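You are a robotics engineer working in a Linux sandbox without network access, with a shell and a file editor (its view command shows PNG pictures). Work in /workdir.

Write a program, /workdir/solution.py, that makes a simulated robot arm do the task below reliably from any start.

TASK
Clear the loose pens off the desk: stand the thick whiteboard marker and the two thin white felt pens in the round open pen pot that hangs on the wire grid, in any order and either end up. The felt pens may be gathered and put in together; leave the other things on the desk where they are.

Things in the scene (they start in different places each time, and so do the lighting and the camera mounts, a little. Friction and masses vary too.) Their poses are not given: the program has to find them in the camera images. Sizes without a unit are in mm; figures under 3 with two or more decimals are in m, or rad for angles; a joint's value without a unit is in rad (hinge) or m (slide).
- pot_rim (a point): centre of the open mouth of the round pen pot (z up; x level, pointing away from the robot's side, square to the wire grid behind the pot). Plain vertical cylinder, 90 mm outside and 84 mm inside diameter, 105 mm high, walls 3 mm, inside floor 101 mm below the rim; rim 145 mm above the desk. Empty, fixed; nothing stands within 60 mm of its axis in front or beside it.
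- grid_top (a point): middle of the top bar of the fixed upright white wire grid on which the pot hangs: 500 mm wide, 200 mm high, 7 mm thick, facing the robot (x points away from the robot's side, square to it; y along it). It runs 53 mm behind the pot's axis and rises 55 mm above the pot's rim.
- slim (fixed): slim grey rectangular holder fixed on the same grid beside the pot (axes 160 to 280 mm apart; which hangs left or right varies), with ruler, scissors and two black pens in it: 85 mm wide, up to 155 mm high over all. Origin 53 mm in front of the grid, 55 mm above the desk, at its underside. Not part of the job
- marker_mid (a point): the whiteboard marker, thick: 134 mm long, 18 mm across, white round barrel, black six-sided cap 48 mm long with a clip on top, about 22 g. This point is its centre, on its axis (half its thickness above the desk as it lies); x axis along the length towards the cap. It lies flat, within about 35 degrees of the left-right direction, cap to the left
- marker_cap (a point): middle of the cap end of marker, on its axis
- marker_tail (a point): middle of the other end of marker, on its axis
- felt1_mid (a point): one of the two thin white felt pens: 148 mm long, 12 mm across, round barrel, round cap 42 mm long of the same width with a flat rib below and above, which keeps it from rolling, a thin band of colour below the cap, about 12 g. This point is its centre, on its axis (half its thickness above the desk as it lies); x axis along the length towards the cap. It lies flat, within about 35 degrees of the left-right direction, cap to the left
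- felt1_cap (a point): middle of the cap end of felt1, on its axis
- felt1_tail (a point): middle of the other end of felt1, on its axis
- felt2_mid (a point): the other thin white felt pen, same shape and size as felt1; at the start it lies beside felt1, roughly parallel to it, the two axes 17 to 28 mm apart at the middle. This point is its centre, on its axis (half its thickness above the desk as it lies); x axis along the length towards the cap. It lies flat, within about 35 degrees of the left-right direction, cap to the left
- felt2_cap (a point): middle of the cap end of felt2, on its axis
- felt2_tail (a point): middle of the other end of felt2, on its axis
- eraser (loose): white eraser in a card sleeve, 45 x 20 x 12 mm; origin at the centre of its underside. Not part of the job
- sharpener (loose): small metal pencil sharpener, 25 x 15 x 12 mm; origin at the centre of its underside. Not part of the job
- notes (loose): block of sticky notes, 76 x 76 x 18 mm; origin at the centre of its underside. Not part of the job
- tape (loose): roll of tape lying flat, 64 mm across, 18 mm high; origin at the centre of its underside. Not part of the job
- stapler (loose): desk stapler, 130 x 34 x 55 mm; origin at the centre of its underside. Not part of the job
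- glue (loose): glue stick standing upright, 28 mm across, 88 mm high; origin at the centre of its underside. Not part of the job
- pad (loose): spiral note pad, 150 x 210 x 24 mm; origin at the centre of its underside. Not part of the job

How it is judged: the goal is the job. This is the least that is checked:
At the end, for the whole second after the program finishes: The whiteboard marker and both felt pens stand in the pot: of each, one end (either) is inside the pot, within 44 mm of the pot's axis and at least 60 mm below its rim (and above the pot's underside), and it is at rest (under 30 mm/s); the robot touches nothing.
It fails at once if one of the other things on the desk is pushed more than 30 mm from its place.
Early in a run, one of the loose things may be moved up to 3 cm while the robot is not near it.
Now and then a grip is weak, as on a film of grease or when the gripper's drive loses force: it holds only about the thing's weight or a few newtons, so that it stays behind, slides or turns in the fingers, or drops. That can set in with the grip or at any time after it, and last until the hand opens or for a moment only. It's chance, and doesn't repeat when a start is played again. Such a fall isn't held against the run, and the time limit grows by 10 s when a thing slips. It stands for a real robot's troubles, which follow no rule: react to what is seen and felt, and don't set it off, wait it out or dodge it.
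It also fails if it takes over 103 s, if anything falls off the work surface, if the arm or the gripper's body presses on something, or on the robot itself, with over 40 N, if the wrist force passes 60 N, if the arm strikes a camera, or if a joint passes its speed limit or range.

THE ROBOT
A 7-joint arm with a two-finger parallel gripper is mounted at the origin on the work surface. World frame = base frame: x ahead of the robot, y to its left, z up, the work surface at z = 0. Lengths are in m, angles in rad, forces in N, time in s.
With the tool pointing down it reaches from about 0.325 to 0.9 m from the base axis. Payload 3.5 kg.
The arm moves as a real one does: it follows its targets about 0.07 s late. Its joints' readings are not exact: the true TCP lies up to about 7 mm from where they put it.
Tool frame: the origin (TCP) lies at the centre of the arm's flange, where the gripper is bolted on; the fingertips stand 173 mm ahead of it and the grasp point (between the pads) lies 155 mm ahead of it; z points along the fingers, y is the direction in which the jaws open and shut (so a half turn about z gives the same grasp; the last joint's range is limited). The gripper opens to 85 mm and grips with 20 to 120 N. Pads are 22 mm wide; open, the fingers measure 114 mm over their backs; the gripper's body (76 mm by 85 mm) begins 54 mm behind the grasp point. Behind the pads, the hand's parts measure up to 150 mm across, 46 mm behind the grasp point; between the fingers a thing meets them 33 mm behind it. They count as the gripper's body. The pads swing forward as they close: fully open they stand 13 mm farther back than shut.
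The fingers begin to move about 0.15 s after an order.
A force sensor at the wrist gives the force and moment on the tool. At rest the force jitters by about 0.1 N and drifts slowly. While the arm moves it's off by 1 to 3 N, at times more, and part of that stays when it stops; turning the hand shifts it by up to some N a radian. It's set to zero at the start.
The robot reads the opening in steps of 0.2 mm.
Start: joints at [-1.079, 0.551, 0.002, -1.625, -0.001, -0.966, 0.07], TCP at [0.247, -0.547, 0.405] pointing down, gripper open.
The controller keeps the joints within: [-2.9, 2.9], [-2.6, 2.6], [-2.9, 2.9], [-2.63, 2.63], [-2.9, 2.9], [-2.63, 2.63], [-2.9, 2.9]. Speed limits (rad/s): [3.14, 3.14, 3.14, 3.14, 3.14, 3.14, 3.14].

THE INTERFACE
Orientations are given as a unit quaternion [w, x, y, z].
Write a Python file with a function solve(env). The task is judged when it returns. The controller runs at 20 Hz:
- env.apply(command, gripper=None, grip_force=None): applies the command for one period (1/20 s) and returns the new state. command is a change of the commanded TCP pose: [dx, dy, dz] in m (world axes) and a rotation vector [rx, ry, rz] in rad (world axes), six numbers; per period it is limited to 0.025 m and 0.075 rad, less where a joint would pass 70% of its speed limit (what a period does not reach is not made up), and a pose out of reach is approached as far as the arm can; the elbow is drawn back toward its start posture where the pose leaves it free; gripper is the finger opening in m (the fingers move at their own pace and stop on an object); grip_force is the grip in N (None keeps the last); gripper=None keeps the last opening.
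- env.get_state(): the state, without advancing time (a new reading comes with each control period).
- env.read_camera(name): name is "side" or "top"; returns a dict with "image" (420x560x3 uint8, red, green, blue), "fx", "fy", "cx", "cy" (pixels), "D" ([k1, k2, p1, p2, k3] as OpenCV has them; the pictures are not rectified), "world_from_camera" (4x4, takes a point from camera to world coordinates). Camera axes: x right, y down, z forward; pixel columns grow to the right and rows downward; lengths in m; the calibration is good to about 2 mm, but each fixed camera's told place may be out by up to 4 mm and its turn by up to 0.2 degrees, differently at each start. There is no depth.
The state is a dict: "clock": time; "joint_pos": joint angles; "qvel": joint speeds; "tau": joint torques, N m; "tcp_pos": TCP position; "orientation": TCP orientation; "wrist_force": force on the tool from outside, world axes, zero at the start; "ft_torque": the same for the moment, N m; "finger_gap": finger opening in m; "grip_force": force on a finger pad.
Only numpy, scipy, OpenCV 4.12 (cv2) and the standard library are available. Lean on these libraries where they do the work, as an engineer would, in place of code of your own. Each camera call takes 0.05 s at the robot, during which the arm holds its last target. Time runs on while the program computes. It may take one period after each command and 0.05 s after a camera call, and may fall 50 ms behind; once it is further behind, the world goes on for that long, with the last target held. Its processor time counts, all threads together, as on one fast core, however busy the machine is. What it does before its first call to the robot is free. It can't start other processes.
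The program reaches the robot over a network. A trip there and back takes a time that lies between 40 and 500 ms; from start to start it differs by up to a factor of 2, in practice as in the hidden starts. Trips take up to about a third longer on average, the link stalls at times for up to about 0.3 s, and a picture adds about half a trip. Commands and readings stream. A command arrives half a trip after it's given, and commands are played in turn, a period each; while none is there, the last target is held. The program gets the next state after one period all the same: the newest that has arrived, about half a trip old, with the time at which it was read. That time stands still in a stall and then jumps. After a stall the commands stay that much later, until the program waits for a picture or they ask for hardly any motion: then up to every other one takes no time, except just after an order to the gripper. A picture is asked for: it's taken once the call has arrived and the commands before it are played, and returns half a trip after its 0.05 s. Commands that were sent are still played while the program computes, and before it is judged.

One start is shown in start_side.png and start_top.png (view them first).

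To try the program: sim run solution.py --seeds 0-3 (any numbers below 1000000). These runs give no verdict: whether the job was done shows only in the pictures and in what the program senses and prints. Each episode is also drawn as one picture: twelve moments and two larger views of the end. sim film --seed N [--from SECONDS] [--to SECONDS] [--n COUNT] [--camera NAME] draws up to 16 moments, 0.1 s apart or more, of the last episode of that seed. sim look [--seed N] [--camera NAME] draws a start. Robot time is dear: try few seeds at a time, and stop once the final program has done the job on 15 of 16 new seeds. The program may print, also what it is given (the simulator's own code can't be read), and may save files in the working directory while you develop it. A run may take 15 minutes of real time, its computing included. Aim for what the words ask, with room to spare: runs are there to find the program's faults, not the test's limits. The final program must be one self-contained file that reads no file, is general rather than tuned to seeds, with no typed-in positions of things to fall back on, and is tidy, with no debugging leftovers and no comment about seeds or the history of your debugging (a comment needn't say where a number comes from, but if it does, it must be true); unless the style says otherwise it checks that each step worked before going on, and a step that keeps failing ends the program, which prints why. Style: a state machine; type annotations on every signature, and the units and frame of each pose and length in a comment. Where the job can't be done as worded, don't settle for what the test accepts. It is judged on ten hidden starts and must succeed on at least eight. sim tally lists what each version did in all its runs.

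View /workdir/start_side.png

View /workdir/start_top.png

```bash
cd /workdir; ls -la; sim --help; sim run --help; sim look --help; sim film --help; nproc; python3 -V; python3 -c "import scipy, numpy, cv2; print(scipy.__version__, numpy.__version__)"
```

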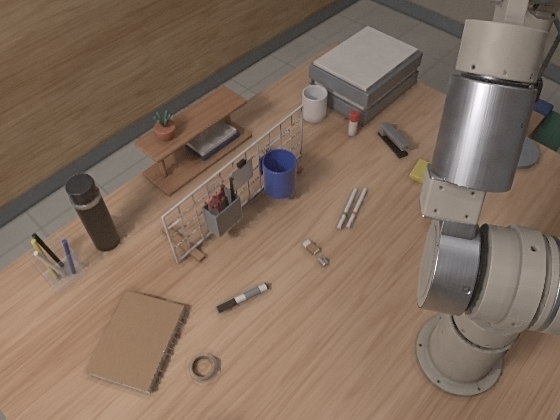

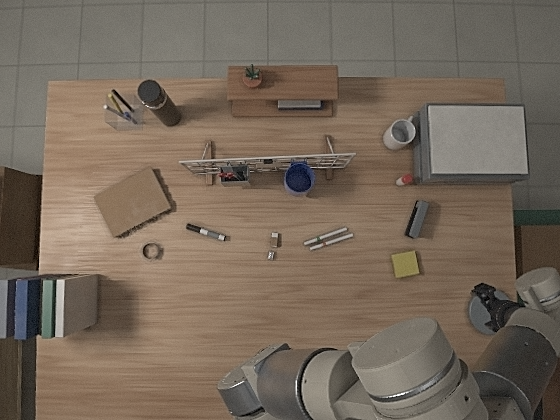

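```text
total 672
drwxr-xr-x  3 agent agent   4096 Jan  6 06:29 .
drwxr-xr-x 23 root  root    4096 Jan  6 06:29 ..
drwxr-xr-x  2 agent agent   4096 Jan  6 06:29 pics
-rw-r--r--  1 agent agent 316597 Jan  1  1970 start_side.png
-rw-r--r--  1 agent agent 355914 Jan  1  1970 start_top.png
usage: sim [-h] {run,look,film,tally} ...

positional arguments:
  {run,look,film,tally}

options:
  -h, --help            show this help message and exit
usage: sim run [-h] [--seeds SEEDS] [--film] program

positional arguments:
  program

options:
  -h, --help     show this help message and exit
  --seeds SEEDS
  --film
usage: sim look [-h] [--seed SEED] [--camera CAMERA]

options:
  -h, --help       show this help message and exit
  --seed SEED
  --camera CAMERA
usage: sim film [-h] [--seed SEED] [--from START] [--to STOP] [--n N]
                [--camera CAMERA]

options:
  -h, --help       show this help message and exit
  --seed SEED
  --from START
  --to STOP
  --n N
  --camera CAMERA
4
Python 3.13.15
1.16.1 2.3.5
```

```bash
cd /workdir; for s in 1 2 3; do sim look --seed $s; done; sim look --seed 1 --camera top; ls -la pics; sim tally
```

```text
picture: /workdir/pics/look_1.png
picture: /workdir/pics/look_2.png
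picture: /workdir/pics/look_3.png
picture: /workdir/pics/look_4.png
total 1328
drwxr-xr-x 2 agent agent   4096 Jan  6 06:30 .
drwxr-xr-x 3 agent agent   4096 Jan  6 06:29 ..
-rw-r--r-- 1 agent agent 337532 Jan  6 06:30 look_1.png
-rw-r--r-- 1 agent agent 320269 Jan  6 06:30 look_2.png
-rw-r--r-- 1 agent agent 319510 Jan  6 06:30 look_3.png
-rw-r--r-- 1 agent agent 364075 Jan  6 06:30 look_4.png
no runs yet
```

```bash
cd /workdir; mkdir -p dev data; cat > dev/capture.py <<'E'
import pickle, glob, time
import numpy as np
def solve(env):
    out={'state':env.get_state(),'side':[],'top':[]}
    for i in range(3):
        for n in ('top','side'):
            out[n].append(env.read_camera(n))
            print(n, env.get_state()['clock'])
    k=len(glob.glob('/workdir/data/cap_*.pkl'))
    tag=int(abs(out['top'][0]['world_from_camera'][0,3])*1e7)
    pickle.dump(out,open(f'/workdir/data/cap_{tag}.pkl','wb'))
    print(tag, out['state'])
    for n in ('top','side'):
        print({k:v for k,v in out[n][0].items() if k!='image'})
E
time sim run dev/capture.py --seeds 0-1; ls data pics
```

```text
seed 0: ran (3.31 s)
  peaks (forces smoothed over 0.04 s; joint_speed as a share of its limit): {'wrist_N': 0.17, 'joint_speed': 0.0}
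  printed:
    top 0.2333
    side 0.5917
    top 0.9167
    side 1.2417
    top 1.5583
    side 1.8917
    4215452 {'clock': 0.0, 'joint_pos': array([-1.07916441e+00,  5.51423529e-01,  3.29567119e-03, -1.62456701e+00,
            8.18646086e-05, -9.65533928e-01,  7.03036448e-02]), 'qvel': array([-3.04029127e-03, -4.62291175e-04, -2.26740723e-03,  7.87145924e-06,
           -1.01097023e-06,  1.27080086e-03,  3.02993549e-04]), 'tau': array([-2.15437397e-02, -6.98181507e+01, -5.68031150e+00,  1.89456957e+01,
           -1.21993966e+00, -4.30924515e-02,  2.11424739e-02]), 'tcp_pos': array([ 0.24760012, -0.54663806,  0.40450088]), 'orientation': array([-7.68761751e-04,  8.40180367e-01, -5.42306320e-01,  4.63455654e-04]), 'wrist_force': array([0., 0., 0.]), 'ft_torque': array([-0.00158176, -0.00102314, -0.00237922]), 'grip_force': 0.0, 'finger_gap': 0.08542799999999999}
    {'fx': 394.0673482282936, 'fy': 394.0673482282936, 'cx': 277.4435515655668, 'cy': 209.47269268005272, 'D': array([-0.05175967,  0.        ,  0.        ,  0.        ,  0.        ]), 'world_from_camera': array([[-0.00592542, -0.99569526,  0.09249777,  0.42154528],
           [-0.99998002,  0.00569622, -0.00274176,  0.00561709],
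           [ 0.00220307, -0.09251217, -0.99570912,  1.27099076],
           [ 0.        ,  0.        ,  0.        ,  1.        ]])}
    {'fx': 484.39674335895995, 'fy': 484.39674335895995, 'cx': 284.5144802038487, 'cy': 204.04281326039847, 'D': array([-0.11237096,  0.        ,  0.        ,  0.        ,  0.        ]), 'world_from_camera': array([[-0.72243417, -0.52734926,  0.44720423,  0.00105679],
           [-0.6913512 ,  0.54056995, -0.479393  ,  0.5684401 ],
           [ 0.01106238, -0.65550507, -0.75510975,  1.02429634],
           [ 0.        ,  0.        ,  0.        ,  1.        ]])}
seed 1: ran (3.12 s)
  peaks (forces smoothed over 0.04 s; joint_speed as a share of its limit): {'wrist_N': 0.17, 'joint_speed': 0.0}
  printed:
    top 0.2083
    side 0.5333
    top 0.8
    side 1.1167
    top 1.3917
    side 1.7083
    4065128 {'clock': 0.0, 'joint_pos': array([-1.07916225e+00,  5.51425505e-01,  3.29266375e-03, -1.62456916e+00,
            8.24737955e-05, -9.65528224e-01,  7.02993823e-02]), 'qvel': array([-2.94521765e-03, -2.20838201e-04, -1.02698711e-03,  5.70322379e-04,
            8.06008725e-05,  7.77294509e-04,  4.89260116e-04]), 'tau': array([-1.84613126e-02, -6.97952146e+01, -5.66928524e+00,  1.89729986e+01,
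           -1.19950839e+00, -3.42833498e-02,  2.07833550e-02]), 'tcp_pos': array([ 0.24760001, -0.54663799,  0.40449922]), 'orientation': array([-7.67912171e-04,  8.40181318e-01, -5.42304848e-01,  4.63890163e-04]), 'wrist_force': array([0., 0., 0.]), 'ft_torque': array([ 0.00234784, -0.00537176,  0.00158929]), 'grip_force': 0.0, 'finger_gap': 0.08542799999999999}
    {'fx': 394.0673482282936, 'fy': 394.0673482282936, 'cx': 277.4435515655668, 'cy': 209.47269268005272, 'D': array([-0.05175967,  0.        ,  0.        ,  0.        ,  0.        ]), 'world_from_camera': array([[-2.01695228e-02, -9.94591936e-01,  1.01882633e-01,
             4.06512813e-01],
           [-9.99795484e-01,  2.02150014e-02, -5.86168490e-04,
             1.54346701e-02],
           [-1.47655913e-03, -1.01873619e-01, -9.94796253e-01,
             1.29363815e+00],
           [ 0.00000000e+00,  0.00000000e+00,  0.00000000e+00,
             1.00000000e+00]])}
    {'fx': 484.39674335895995, 'fy': 484.39674335895995, 'cx': 284.5144802038487, 'cy': 204.04281326039847, 'D': array([-0.11237096,  0.        ,  0.        ,  0.        ,  0.        ]), 'world_from_camera': array([[-7.45321722e-01, -4.99683654e-01,  4.41374870e-01,
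             5.67690284e-04],
           [-6.66540881e-01,  5.73155546e-01, -4.76671768e-01,
             5.82976908e-01],
           [-1.47913637e-02, -6.49468218e-01, -7.60244861e-01,
             1.03847433e+00],
           [ 0.00000000e+00,  0.00000000e+00,  0.00000000e+00,
             1.00000000e+00]])}
2 run
data:
cap_4065128.pkl
cap_4215452.pkl

pics:
look_1.png
look_2.png
look_3.png
look_4.png

real	0m6.215s
user	0m0.033s
sys	0m0.005s
```

```bash
cd /workdir; sed -i '/print/d' dev/capture.py; sed -i 's/range(3)/range(2)/' dev/capture.py; echo "    print(tag)" >> dev/capture.py; sim run dev/capture.py --seeds 2-11 | grep -v peaks | paste -s; cat > dev/mos.py <<'E'
import pickle,glob,cv2,numpy as np,os
fs=sorted(glob.glob('data/cap_*.pkl'),key=os.path.getmtime)
for n in ('top','side'):
    ims=[pickle.load(open(f,'rb'))[n][0]['image'] for f in fs]
    m=np.vstack([np.hstack(ims[i:i+3]) for i in range(0,12,3)])
    cv2.imwrite(f'pics/mos_{n}.png',m[...,::-1])
E
python3 dev/mos.py
```

View /workdir/pics/mos_top.png

View /workdir/pics/mos_side.png

```text
seed 2: stopped at 0.00 s: the program stopped with an error, or used up its computing time (0.0 s)	  printed:	    Traceback (most recent call last):	      File "/workdir/dev/capture.py", line 12	        print(tag)	        ^^^^^	    IndentationError: expected an indented block after 'for' statement on line 11	seed 3: stopped at 0.00 s: the program stopped with an error, or used up its computing time (0.0 s)	  printed:	    Traceback (most recent call last):	      File "/workdir/dev/capture.py", line 12	        print(tag)	        ^^^^^	    IndentationError: expected an indented block after 'for' statement on line 11	seed 4: stopped at 0.00 s: the program stopped with an error, or used up its computing time (0.0 s)	  printed:	    Traceback (most recent call last):	      File "/workdir/dev/capture.py", line 12	        print(tag)	        ^^^^^	    IndentationError: expected an indented block after 'for' statement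 on line 11	seed 5: stopped at 0.00 s: the program stopped with an error, or used up its computing time (0.0 s)	  printed:	    Traceback (most recent call last):	      File "/workdir/dev/capture.py", line 12	        print(tag)	        ^^^^^	    IndentationError: expected an indented block after 'for' statement on line 11	seed 6: stopped at 0.00 s: the program stopped with an error, or used up its computing time (0.0 s)	  printed:	    Traceback (most recent call last):	      File "/workdir/dev/capture.py", line 12	        print(tag)	        ^^^^^	    IndentationError: expected an indented block after 'for' statement on line 11	seed 7: stopped at 0.00 s: the program stopped with an error, or used up its computing time (0.0 s)	  printed:	    Traceback (most recent call last):	      File "/workdir/dev/capture.py", line 12	        print(tag)	        ^^^^^	    IndentationError: expected an indented block after 'for' statement on line 11	seed 8: stopped at 0.00 s: the program stopped with an error, or used up its computing time (0.0 s)	  printed:	    Traceback (most recent call last):	      File "/workdir/dev/capture.py", line 12	        print(tag)	        ^^^^^	    IndentationError: expected an indented block after 'for' statement on line 11	seed 9: stopped at 0.00 s: the program stopped with an error, or used up its computing time (0.0 s)	  printed:	    Traceback (most recent call last):	      File "/workdir/dev/capture.py", line 12	        print(tag)	        ^^^^^	    IndentationError: expected an indented block after 'for' statement on line 11	seed 10: stopped at 0.00 s: the program stopped with an error, or used up its computing time (0.0 s)	  printed:	    Traceback (most recent call last):	      File "/workdir/dev/capture.py", line 12	        print(tag)	        ^^^^^	    IndentationError: expected an indented block after 'for' statement on line 11	seed 11: stopped at 0.00 s: the program stopped with an error, or used up its computing time (0.0 s)	  printed:	    Traceback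 (most recent call last):	      File "/workdir/dev/capture.py", line 12	        print(tag)	        ^^^^^	    IndentationError: expected an indented block after 'for' statement on line 11	10 run
Traceback (most recent call last):
  File "/workdir/dev/mos.py", line 5, in <module>
    m=np.vstack([np.hstack(ims[i:i+3]) for i in range(0,12,3)])
                 ~~~~~~~~~^^^^^^^^^^^^
ValueError: need at least one array to concatenate
```

```text
The path /workdir/pics/mos_top.png does not exist. Please provide a valid path.
```

```text
The path /workdir/pics/mos_side.png does not exist. Please provide a valid path.
```

```bash
cd /workdir; sed -i '11d' dev/capture.py; python3 -m py_compile dev/capture.py && sim run dev/capture.py --seeds 2-11 | grep -v peaks | paste -s; python3 dev/mos.py
```

View /workdir/pics/mos_top.png

View /workdir/pics/mos_side.png

```text
seed 2: ran (2.83 s)	  printed:	    4161889	seed 3: ran (2.35 s)	  printed:	    4294513	seed 4: ran (2.4 s)	  printed:	    4071587	seed 5: ran (2.63 s)	  printed:	    4154276	seed 6: ran (2.21 s)	  printed:	    4434786	seed 7: ran (2.25 s)	  printed:	    4038119	seed 8: ran (2.46 s)	  printed:	    4374714	seed 9: ran (2.6 s)	  printed:	    4145740	seed 10: ran (2.71 s)	  printed:	    4421294	seed 11: ran (2.27 s)	  printed:	    4135266	10 run
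```

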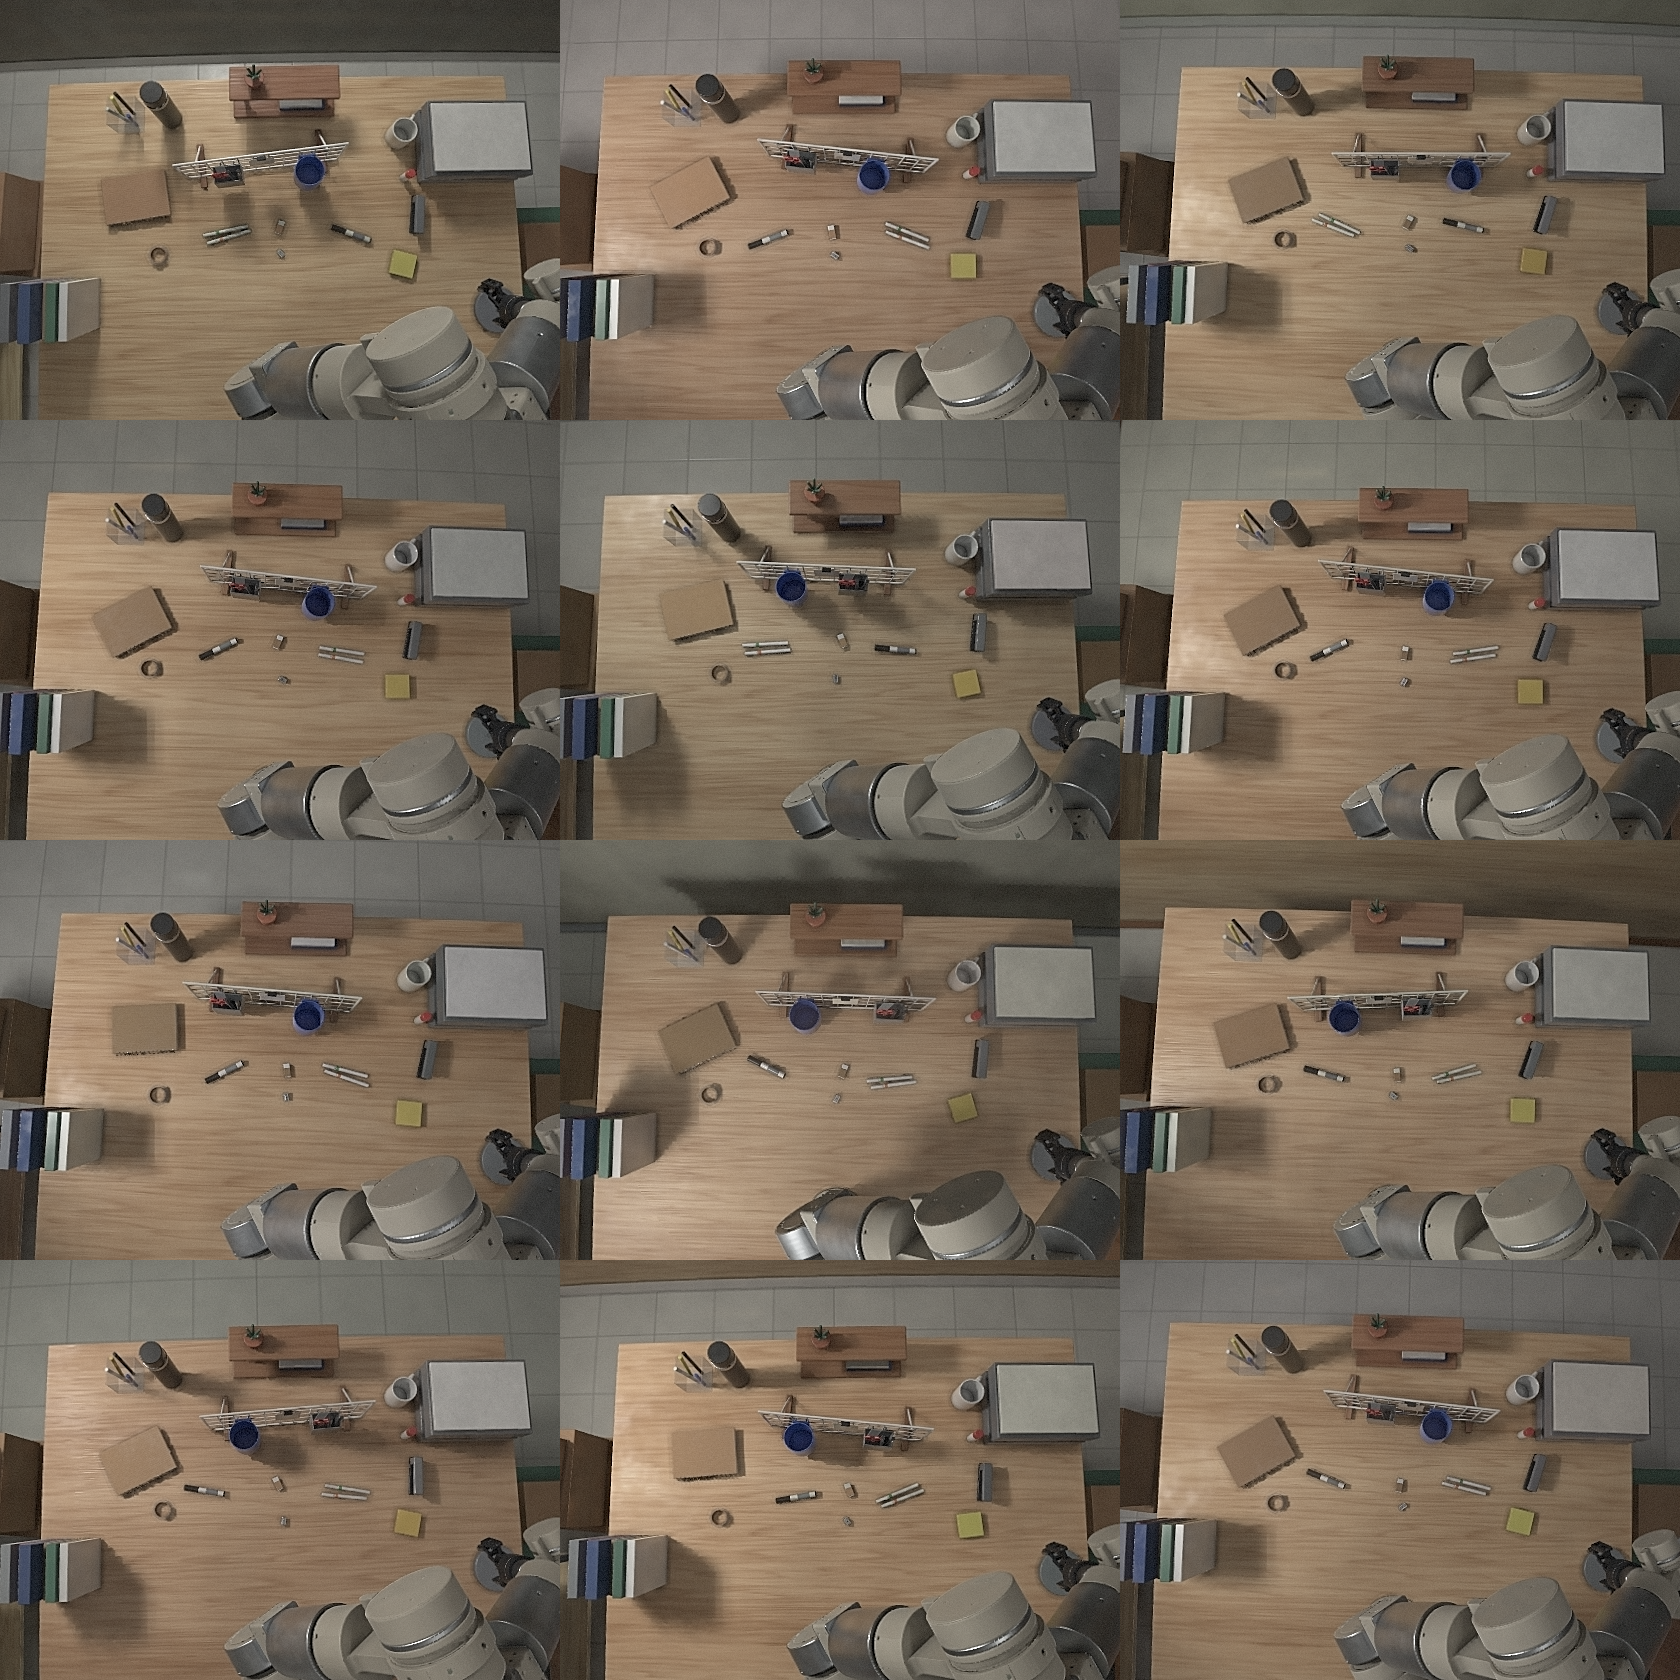

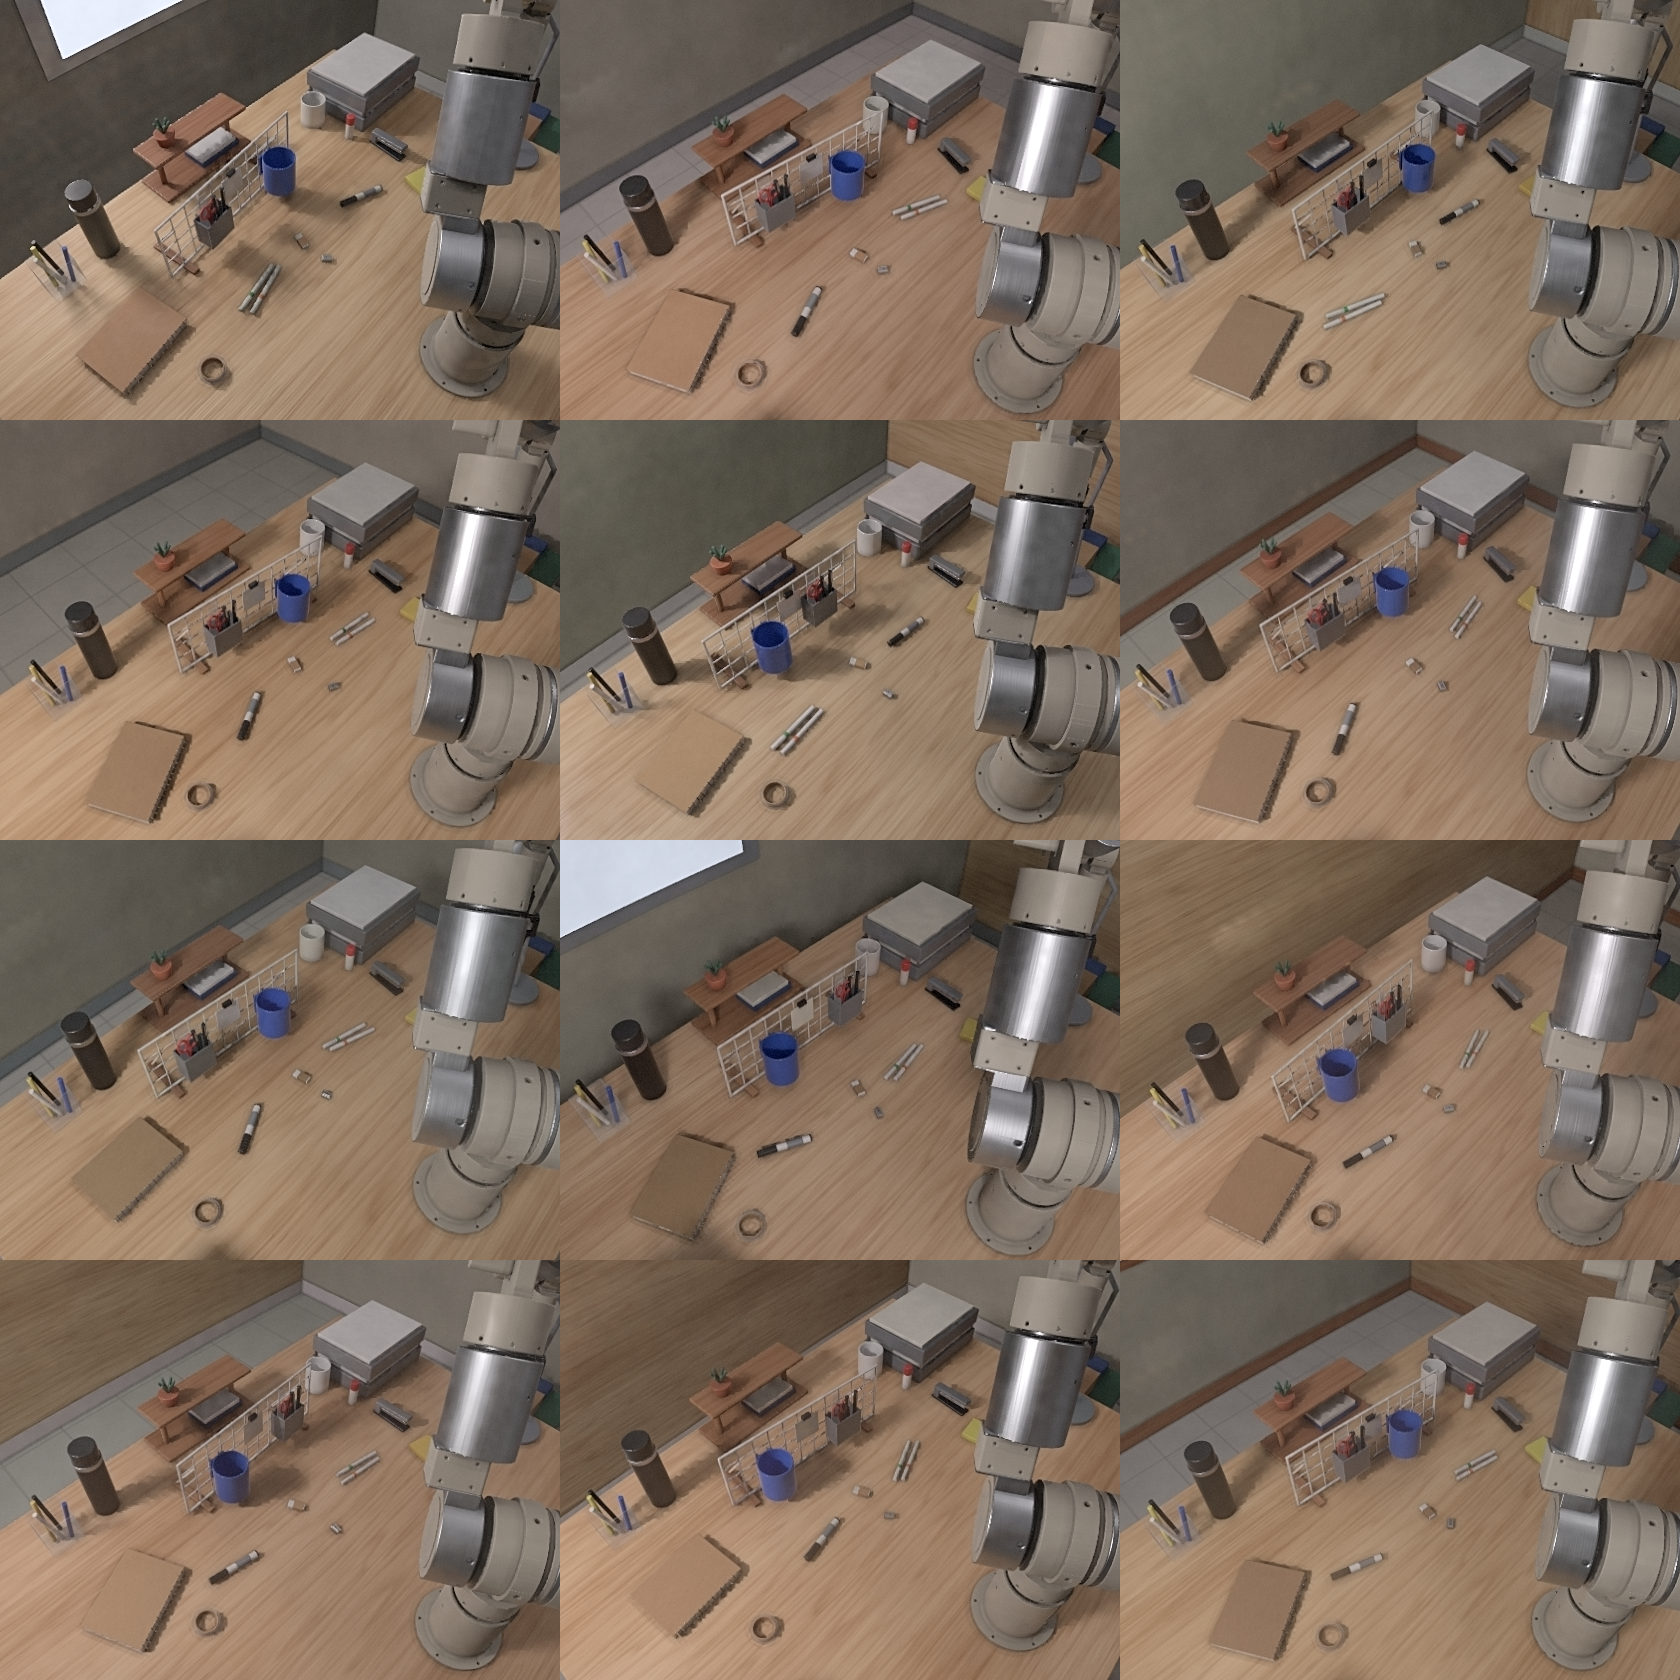

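```bash
cd /workdir; cat > dev/u.py <<'E'
import pickle,glob,cv2,numpy as np,os
def caps(): return [pickle.load(open(f,'rb')) for f in sorted(glob.glob('/workdir/data/cap_*.pkl'),key=os.path.getmtime)]
def proj(c,P):
    T=np.linalg.inv(c['world_from_camera']); q=P@T[:3,:3].T+T[:3,3]
    x=q[...,0]/q[...,2];y=q[...,1]/q[...,2];r=x*x+y*y;k=1+c['D'][0]*r
    return np.stack([c['fx']*x*k+c['cx'],c['fy']*y*k+c['cy']],-1)
def bird(c,z,x0=.75,x1=.3,y0=.4,y1=-.4,s=.001):
    X,Y=np.meshgrid(np.arange(x0,x1,-s),np.arange(y0,y1,-s),indexing='ij')
    uv=proj(c,np.stack([X,Y,0*X+z],-1)).astype(np.float32)
    return cv2.remap(c['image'],uv[...,0],uv[...,1],cv2.INTER_CUBIC)
E
cat > dev/b.py <<'E'
from u import *
C=caps()
m=np.vstack([np.hstack([bird(C[i][n][0],.006,.6,.38,s=.0008) for n in('top','side')]) for i in (0,1,2,7,8,11)])
cv2.imwrite('pics/b.png',m[...,::-1])
m=np.vstack([np.hstack([bird(C[i][n][0],.145,.8,.52,.3,-.3,s=.0008) for n in('top','side')]) for i in (0,1,7,11)])
cv2.imwrite('pics/b2.png',m[...,::-1])
E
python3 dev/b.py
```

View /workdir/pics/b.png

View /workdir/pics/b2.png

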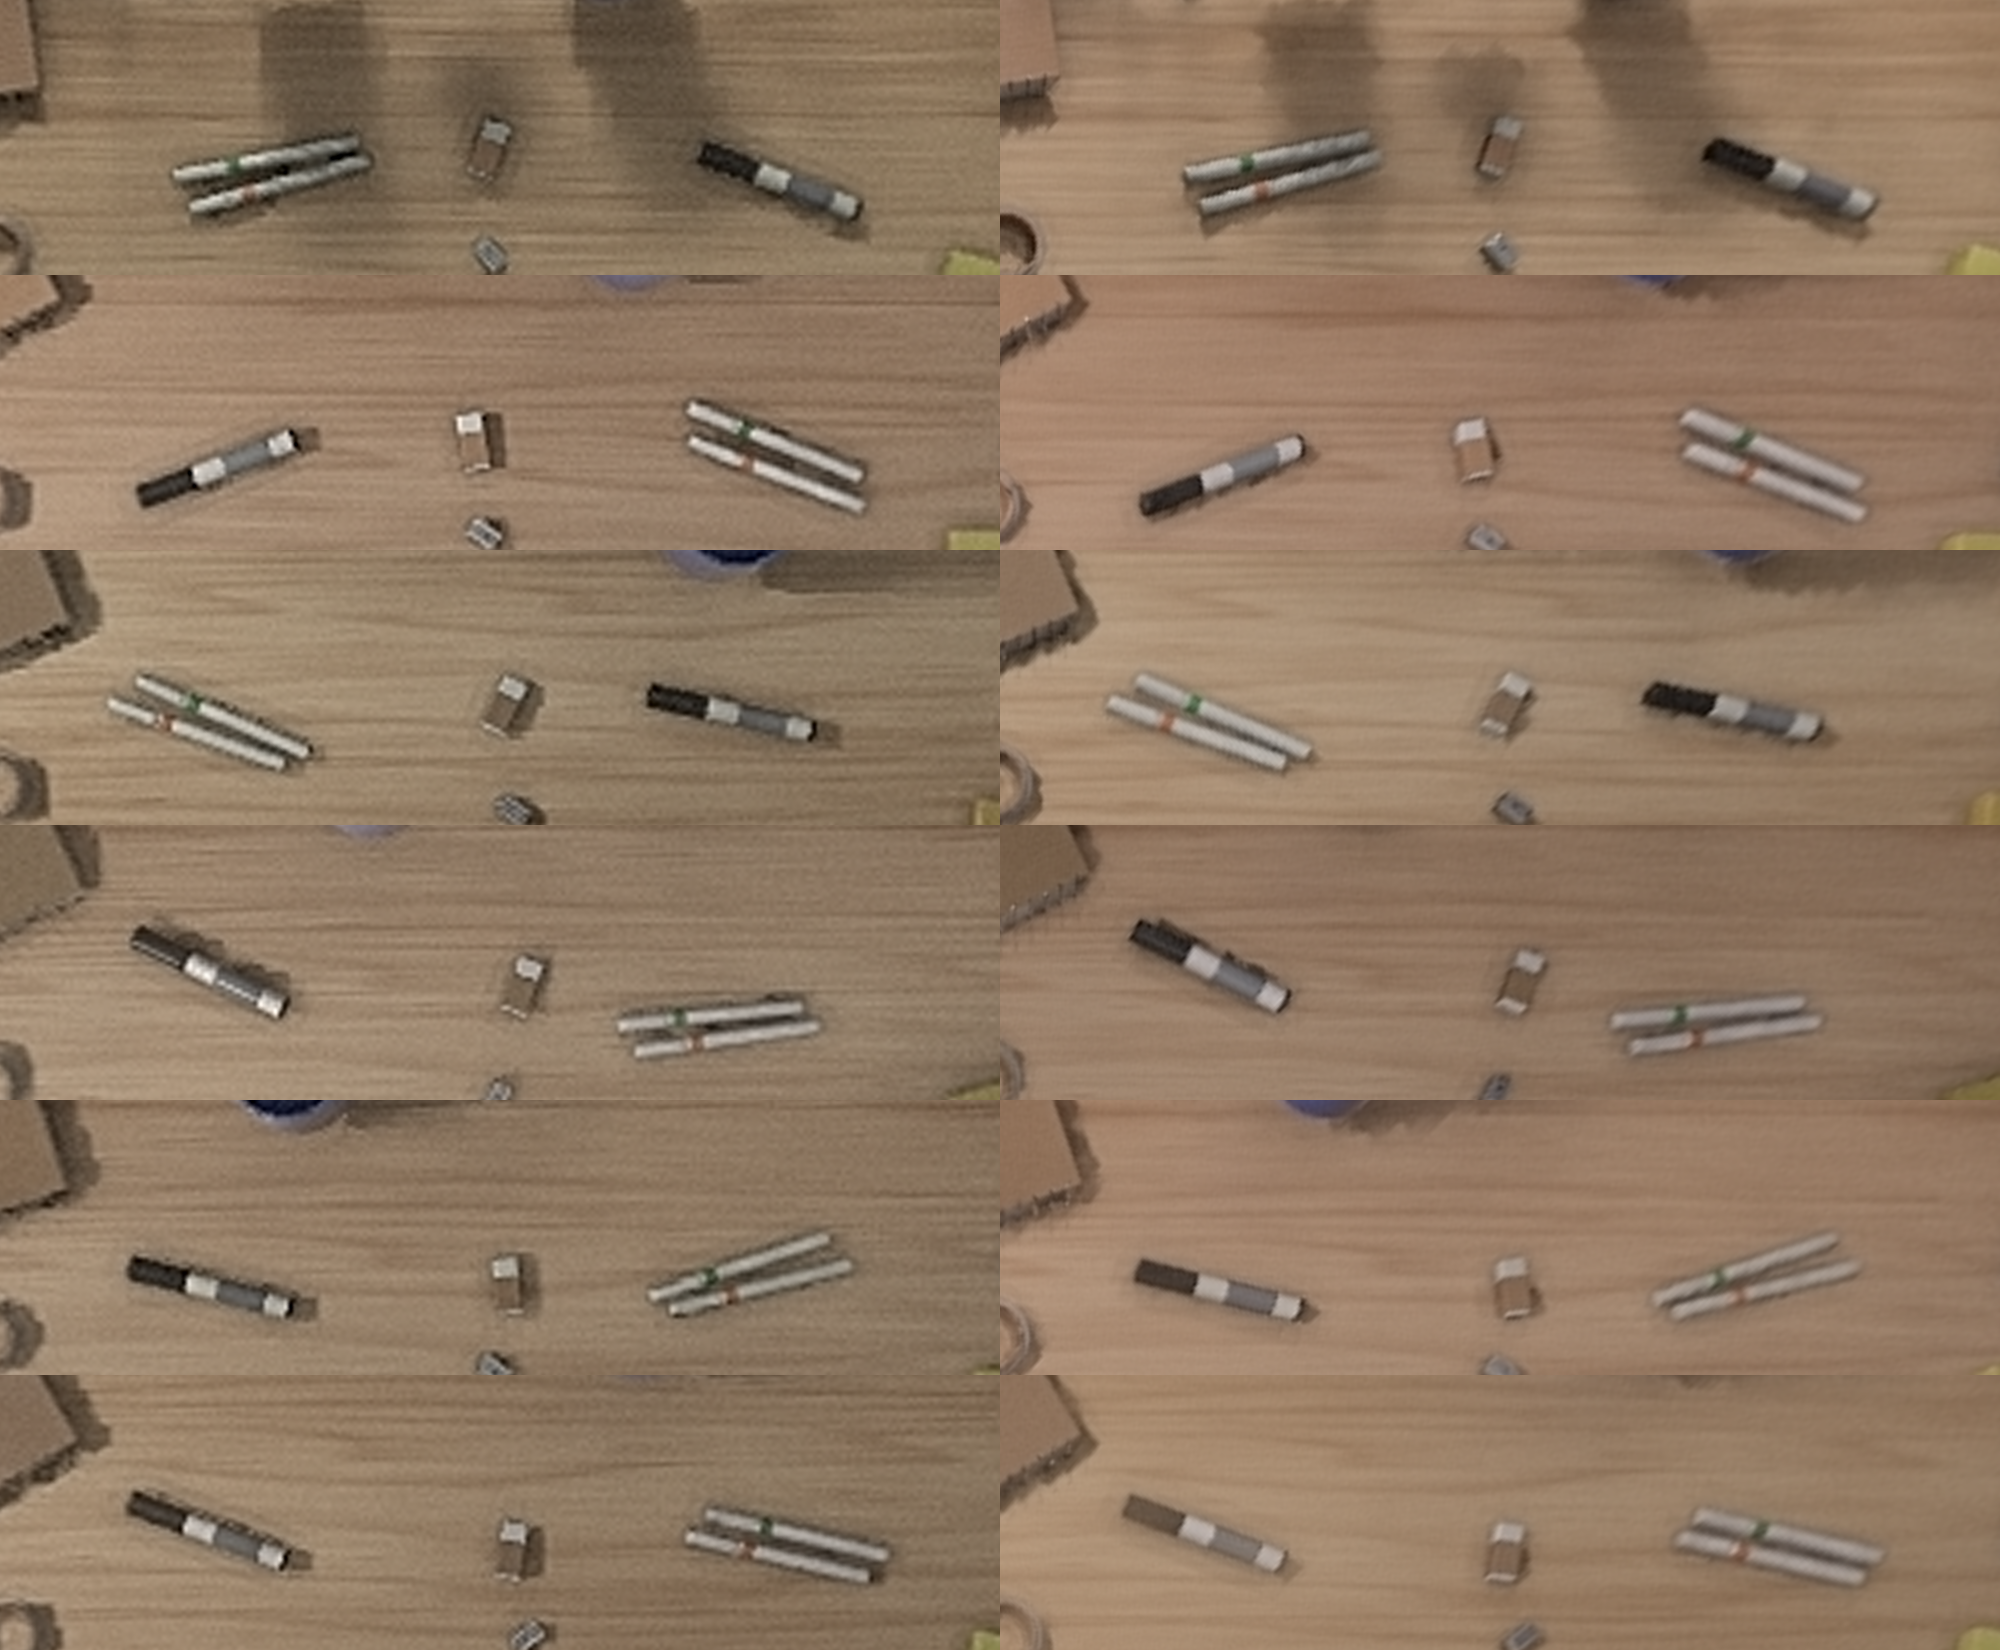

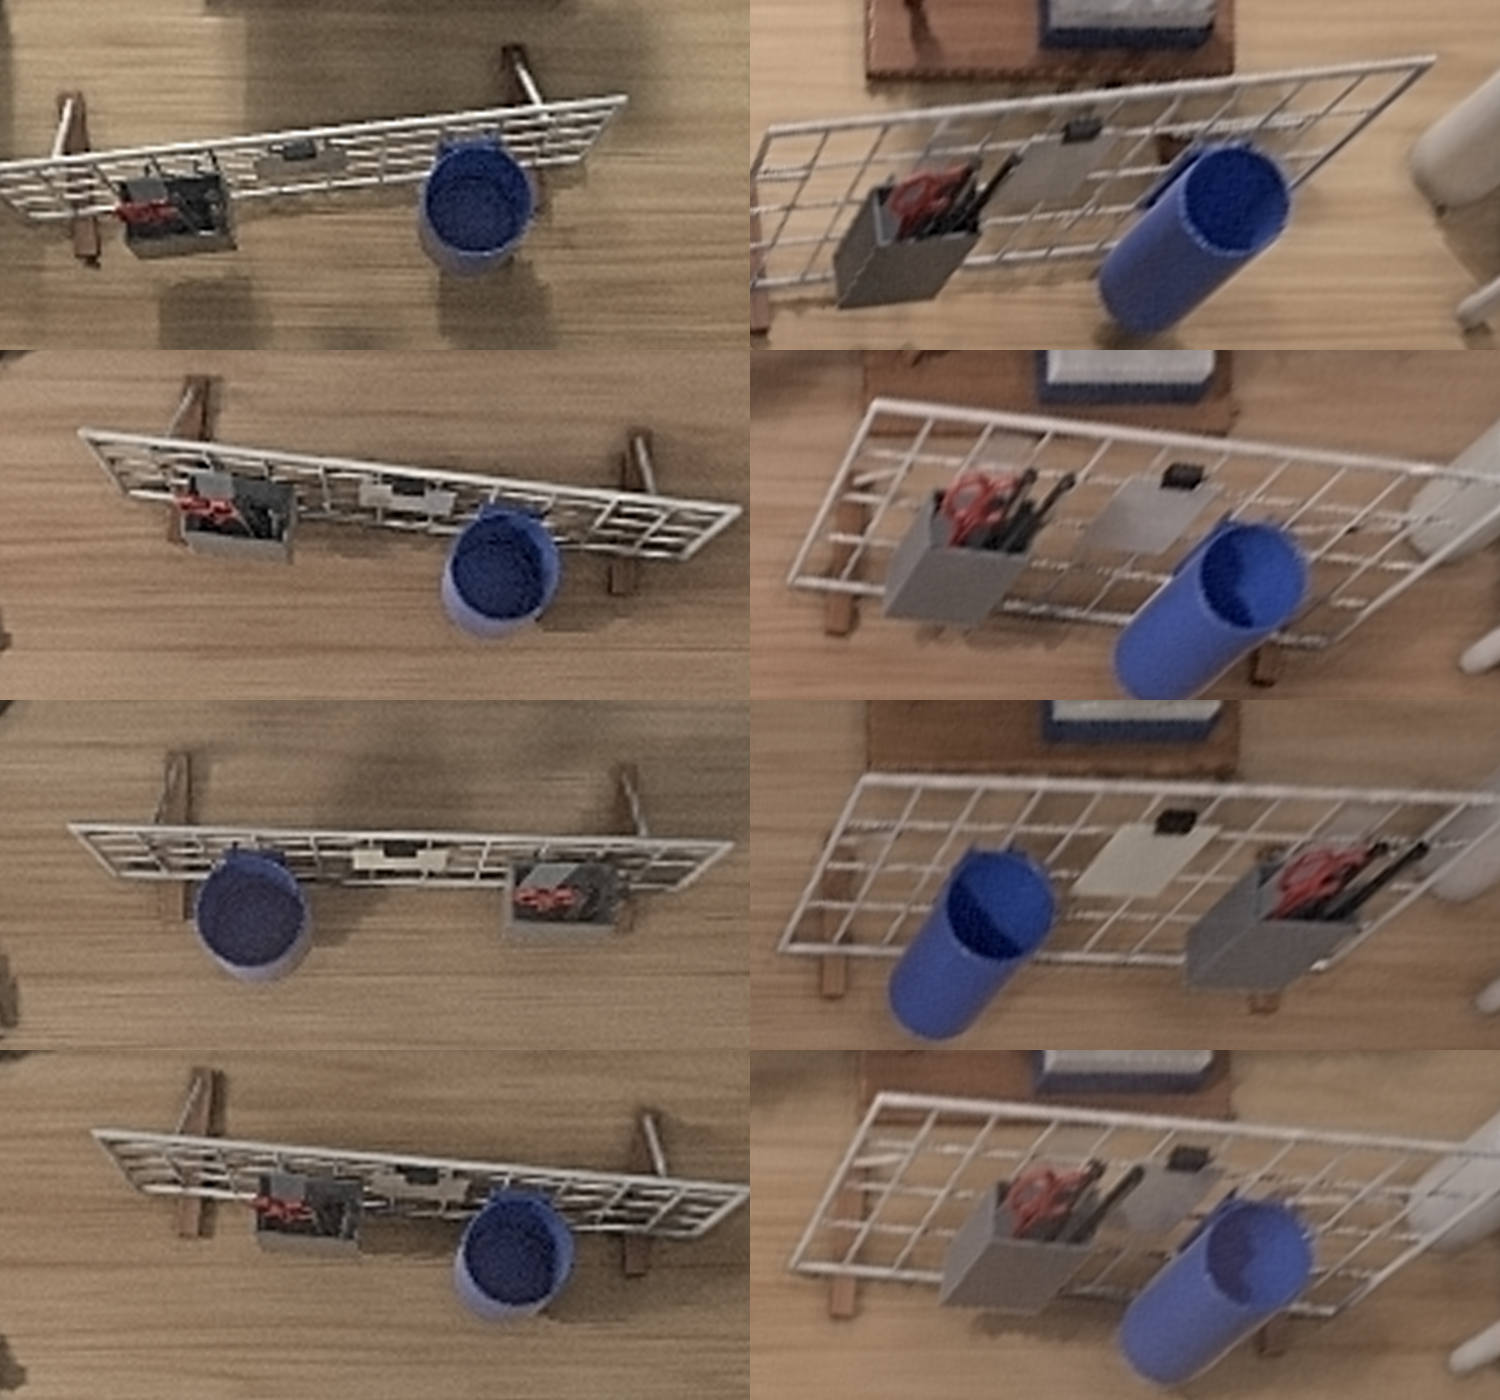

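```bash
cd /workdir; cat > dev/b.py <<'E'
from u import *
C=caps()
def feat(im):
    f=im.astype(np.float32)+1
    warm=(f[...,0]-f[...,2])/(f[...,0]+f[...,2])
    w0=np.median(warm); 
    N=np.clip(1-warm/w0,0,1)
    bg=cv2.medianBlur(im,41).astype(np.float32)+1
    L=f[...,2]/bg[...,2]
    return N,L,w0
rows=[]
for i in (0,7,11):
    a=[];b=[]
    for n in('top','side'):
        N,L,w0=feat(bird(C[i][n][0],.008,.7,.3,.45,-.45,s=.002)); print(w0)
        a.append(N*255);b.append(np.clip(L*100,0,255))
    rows.append(np.hstack(a+b))
cv2.imwrite('pics/b.png',np.vstack(rows))
E
python3 dev/b.py
```

View /workdir/pics/b.png

```text
0.19183673
0.19702603
0.1764706
0.20179372
0.19168825
0.20512821
[ WARN:0@0.186] global loadsave.cpp:1063 imwrite_ Unsupported depth image for selected encoder is fallbacked to CV_8U.
```

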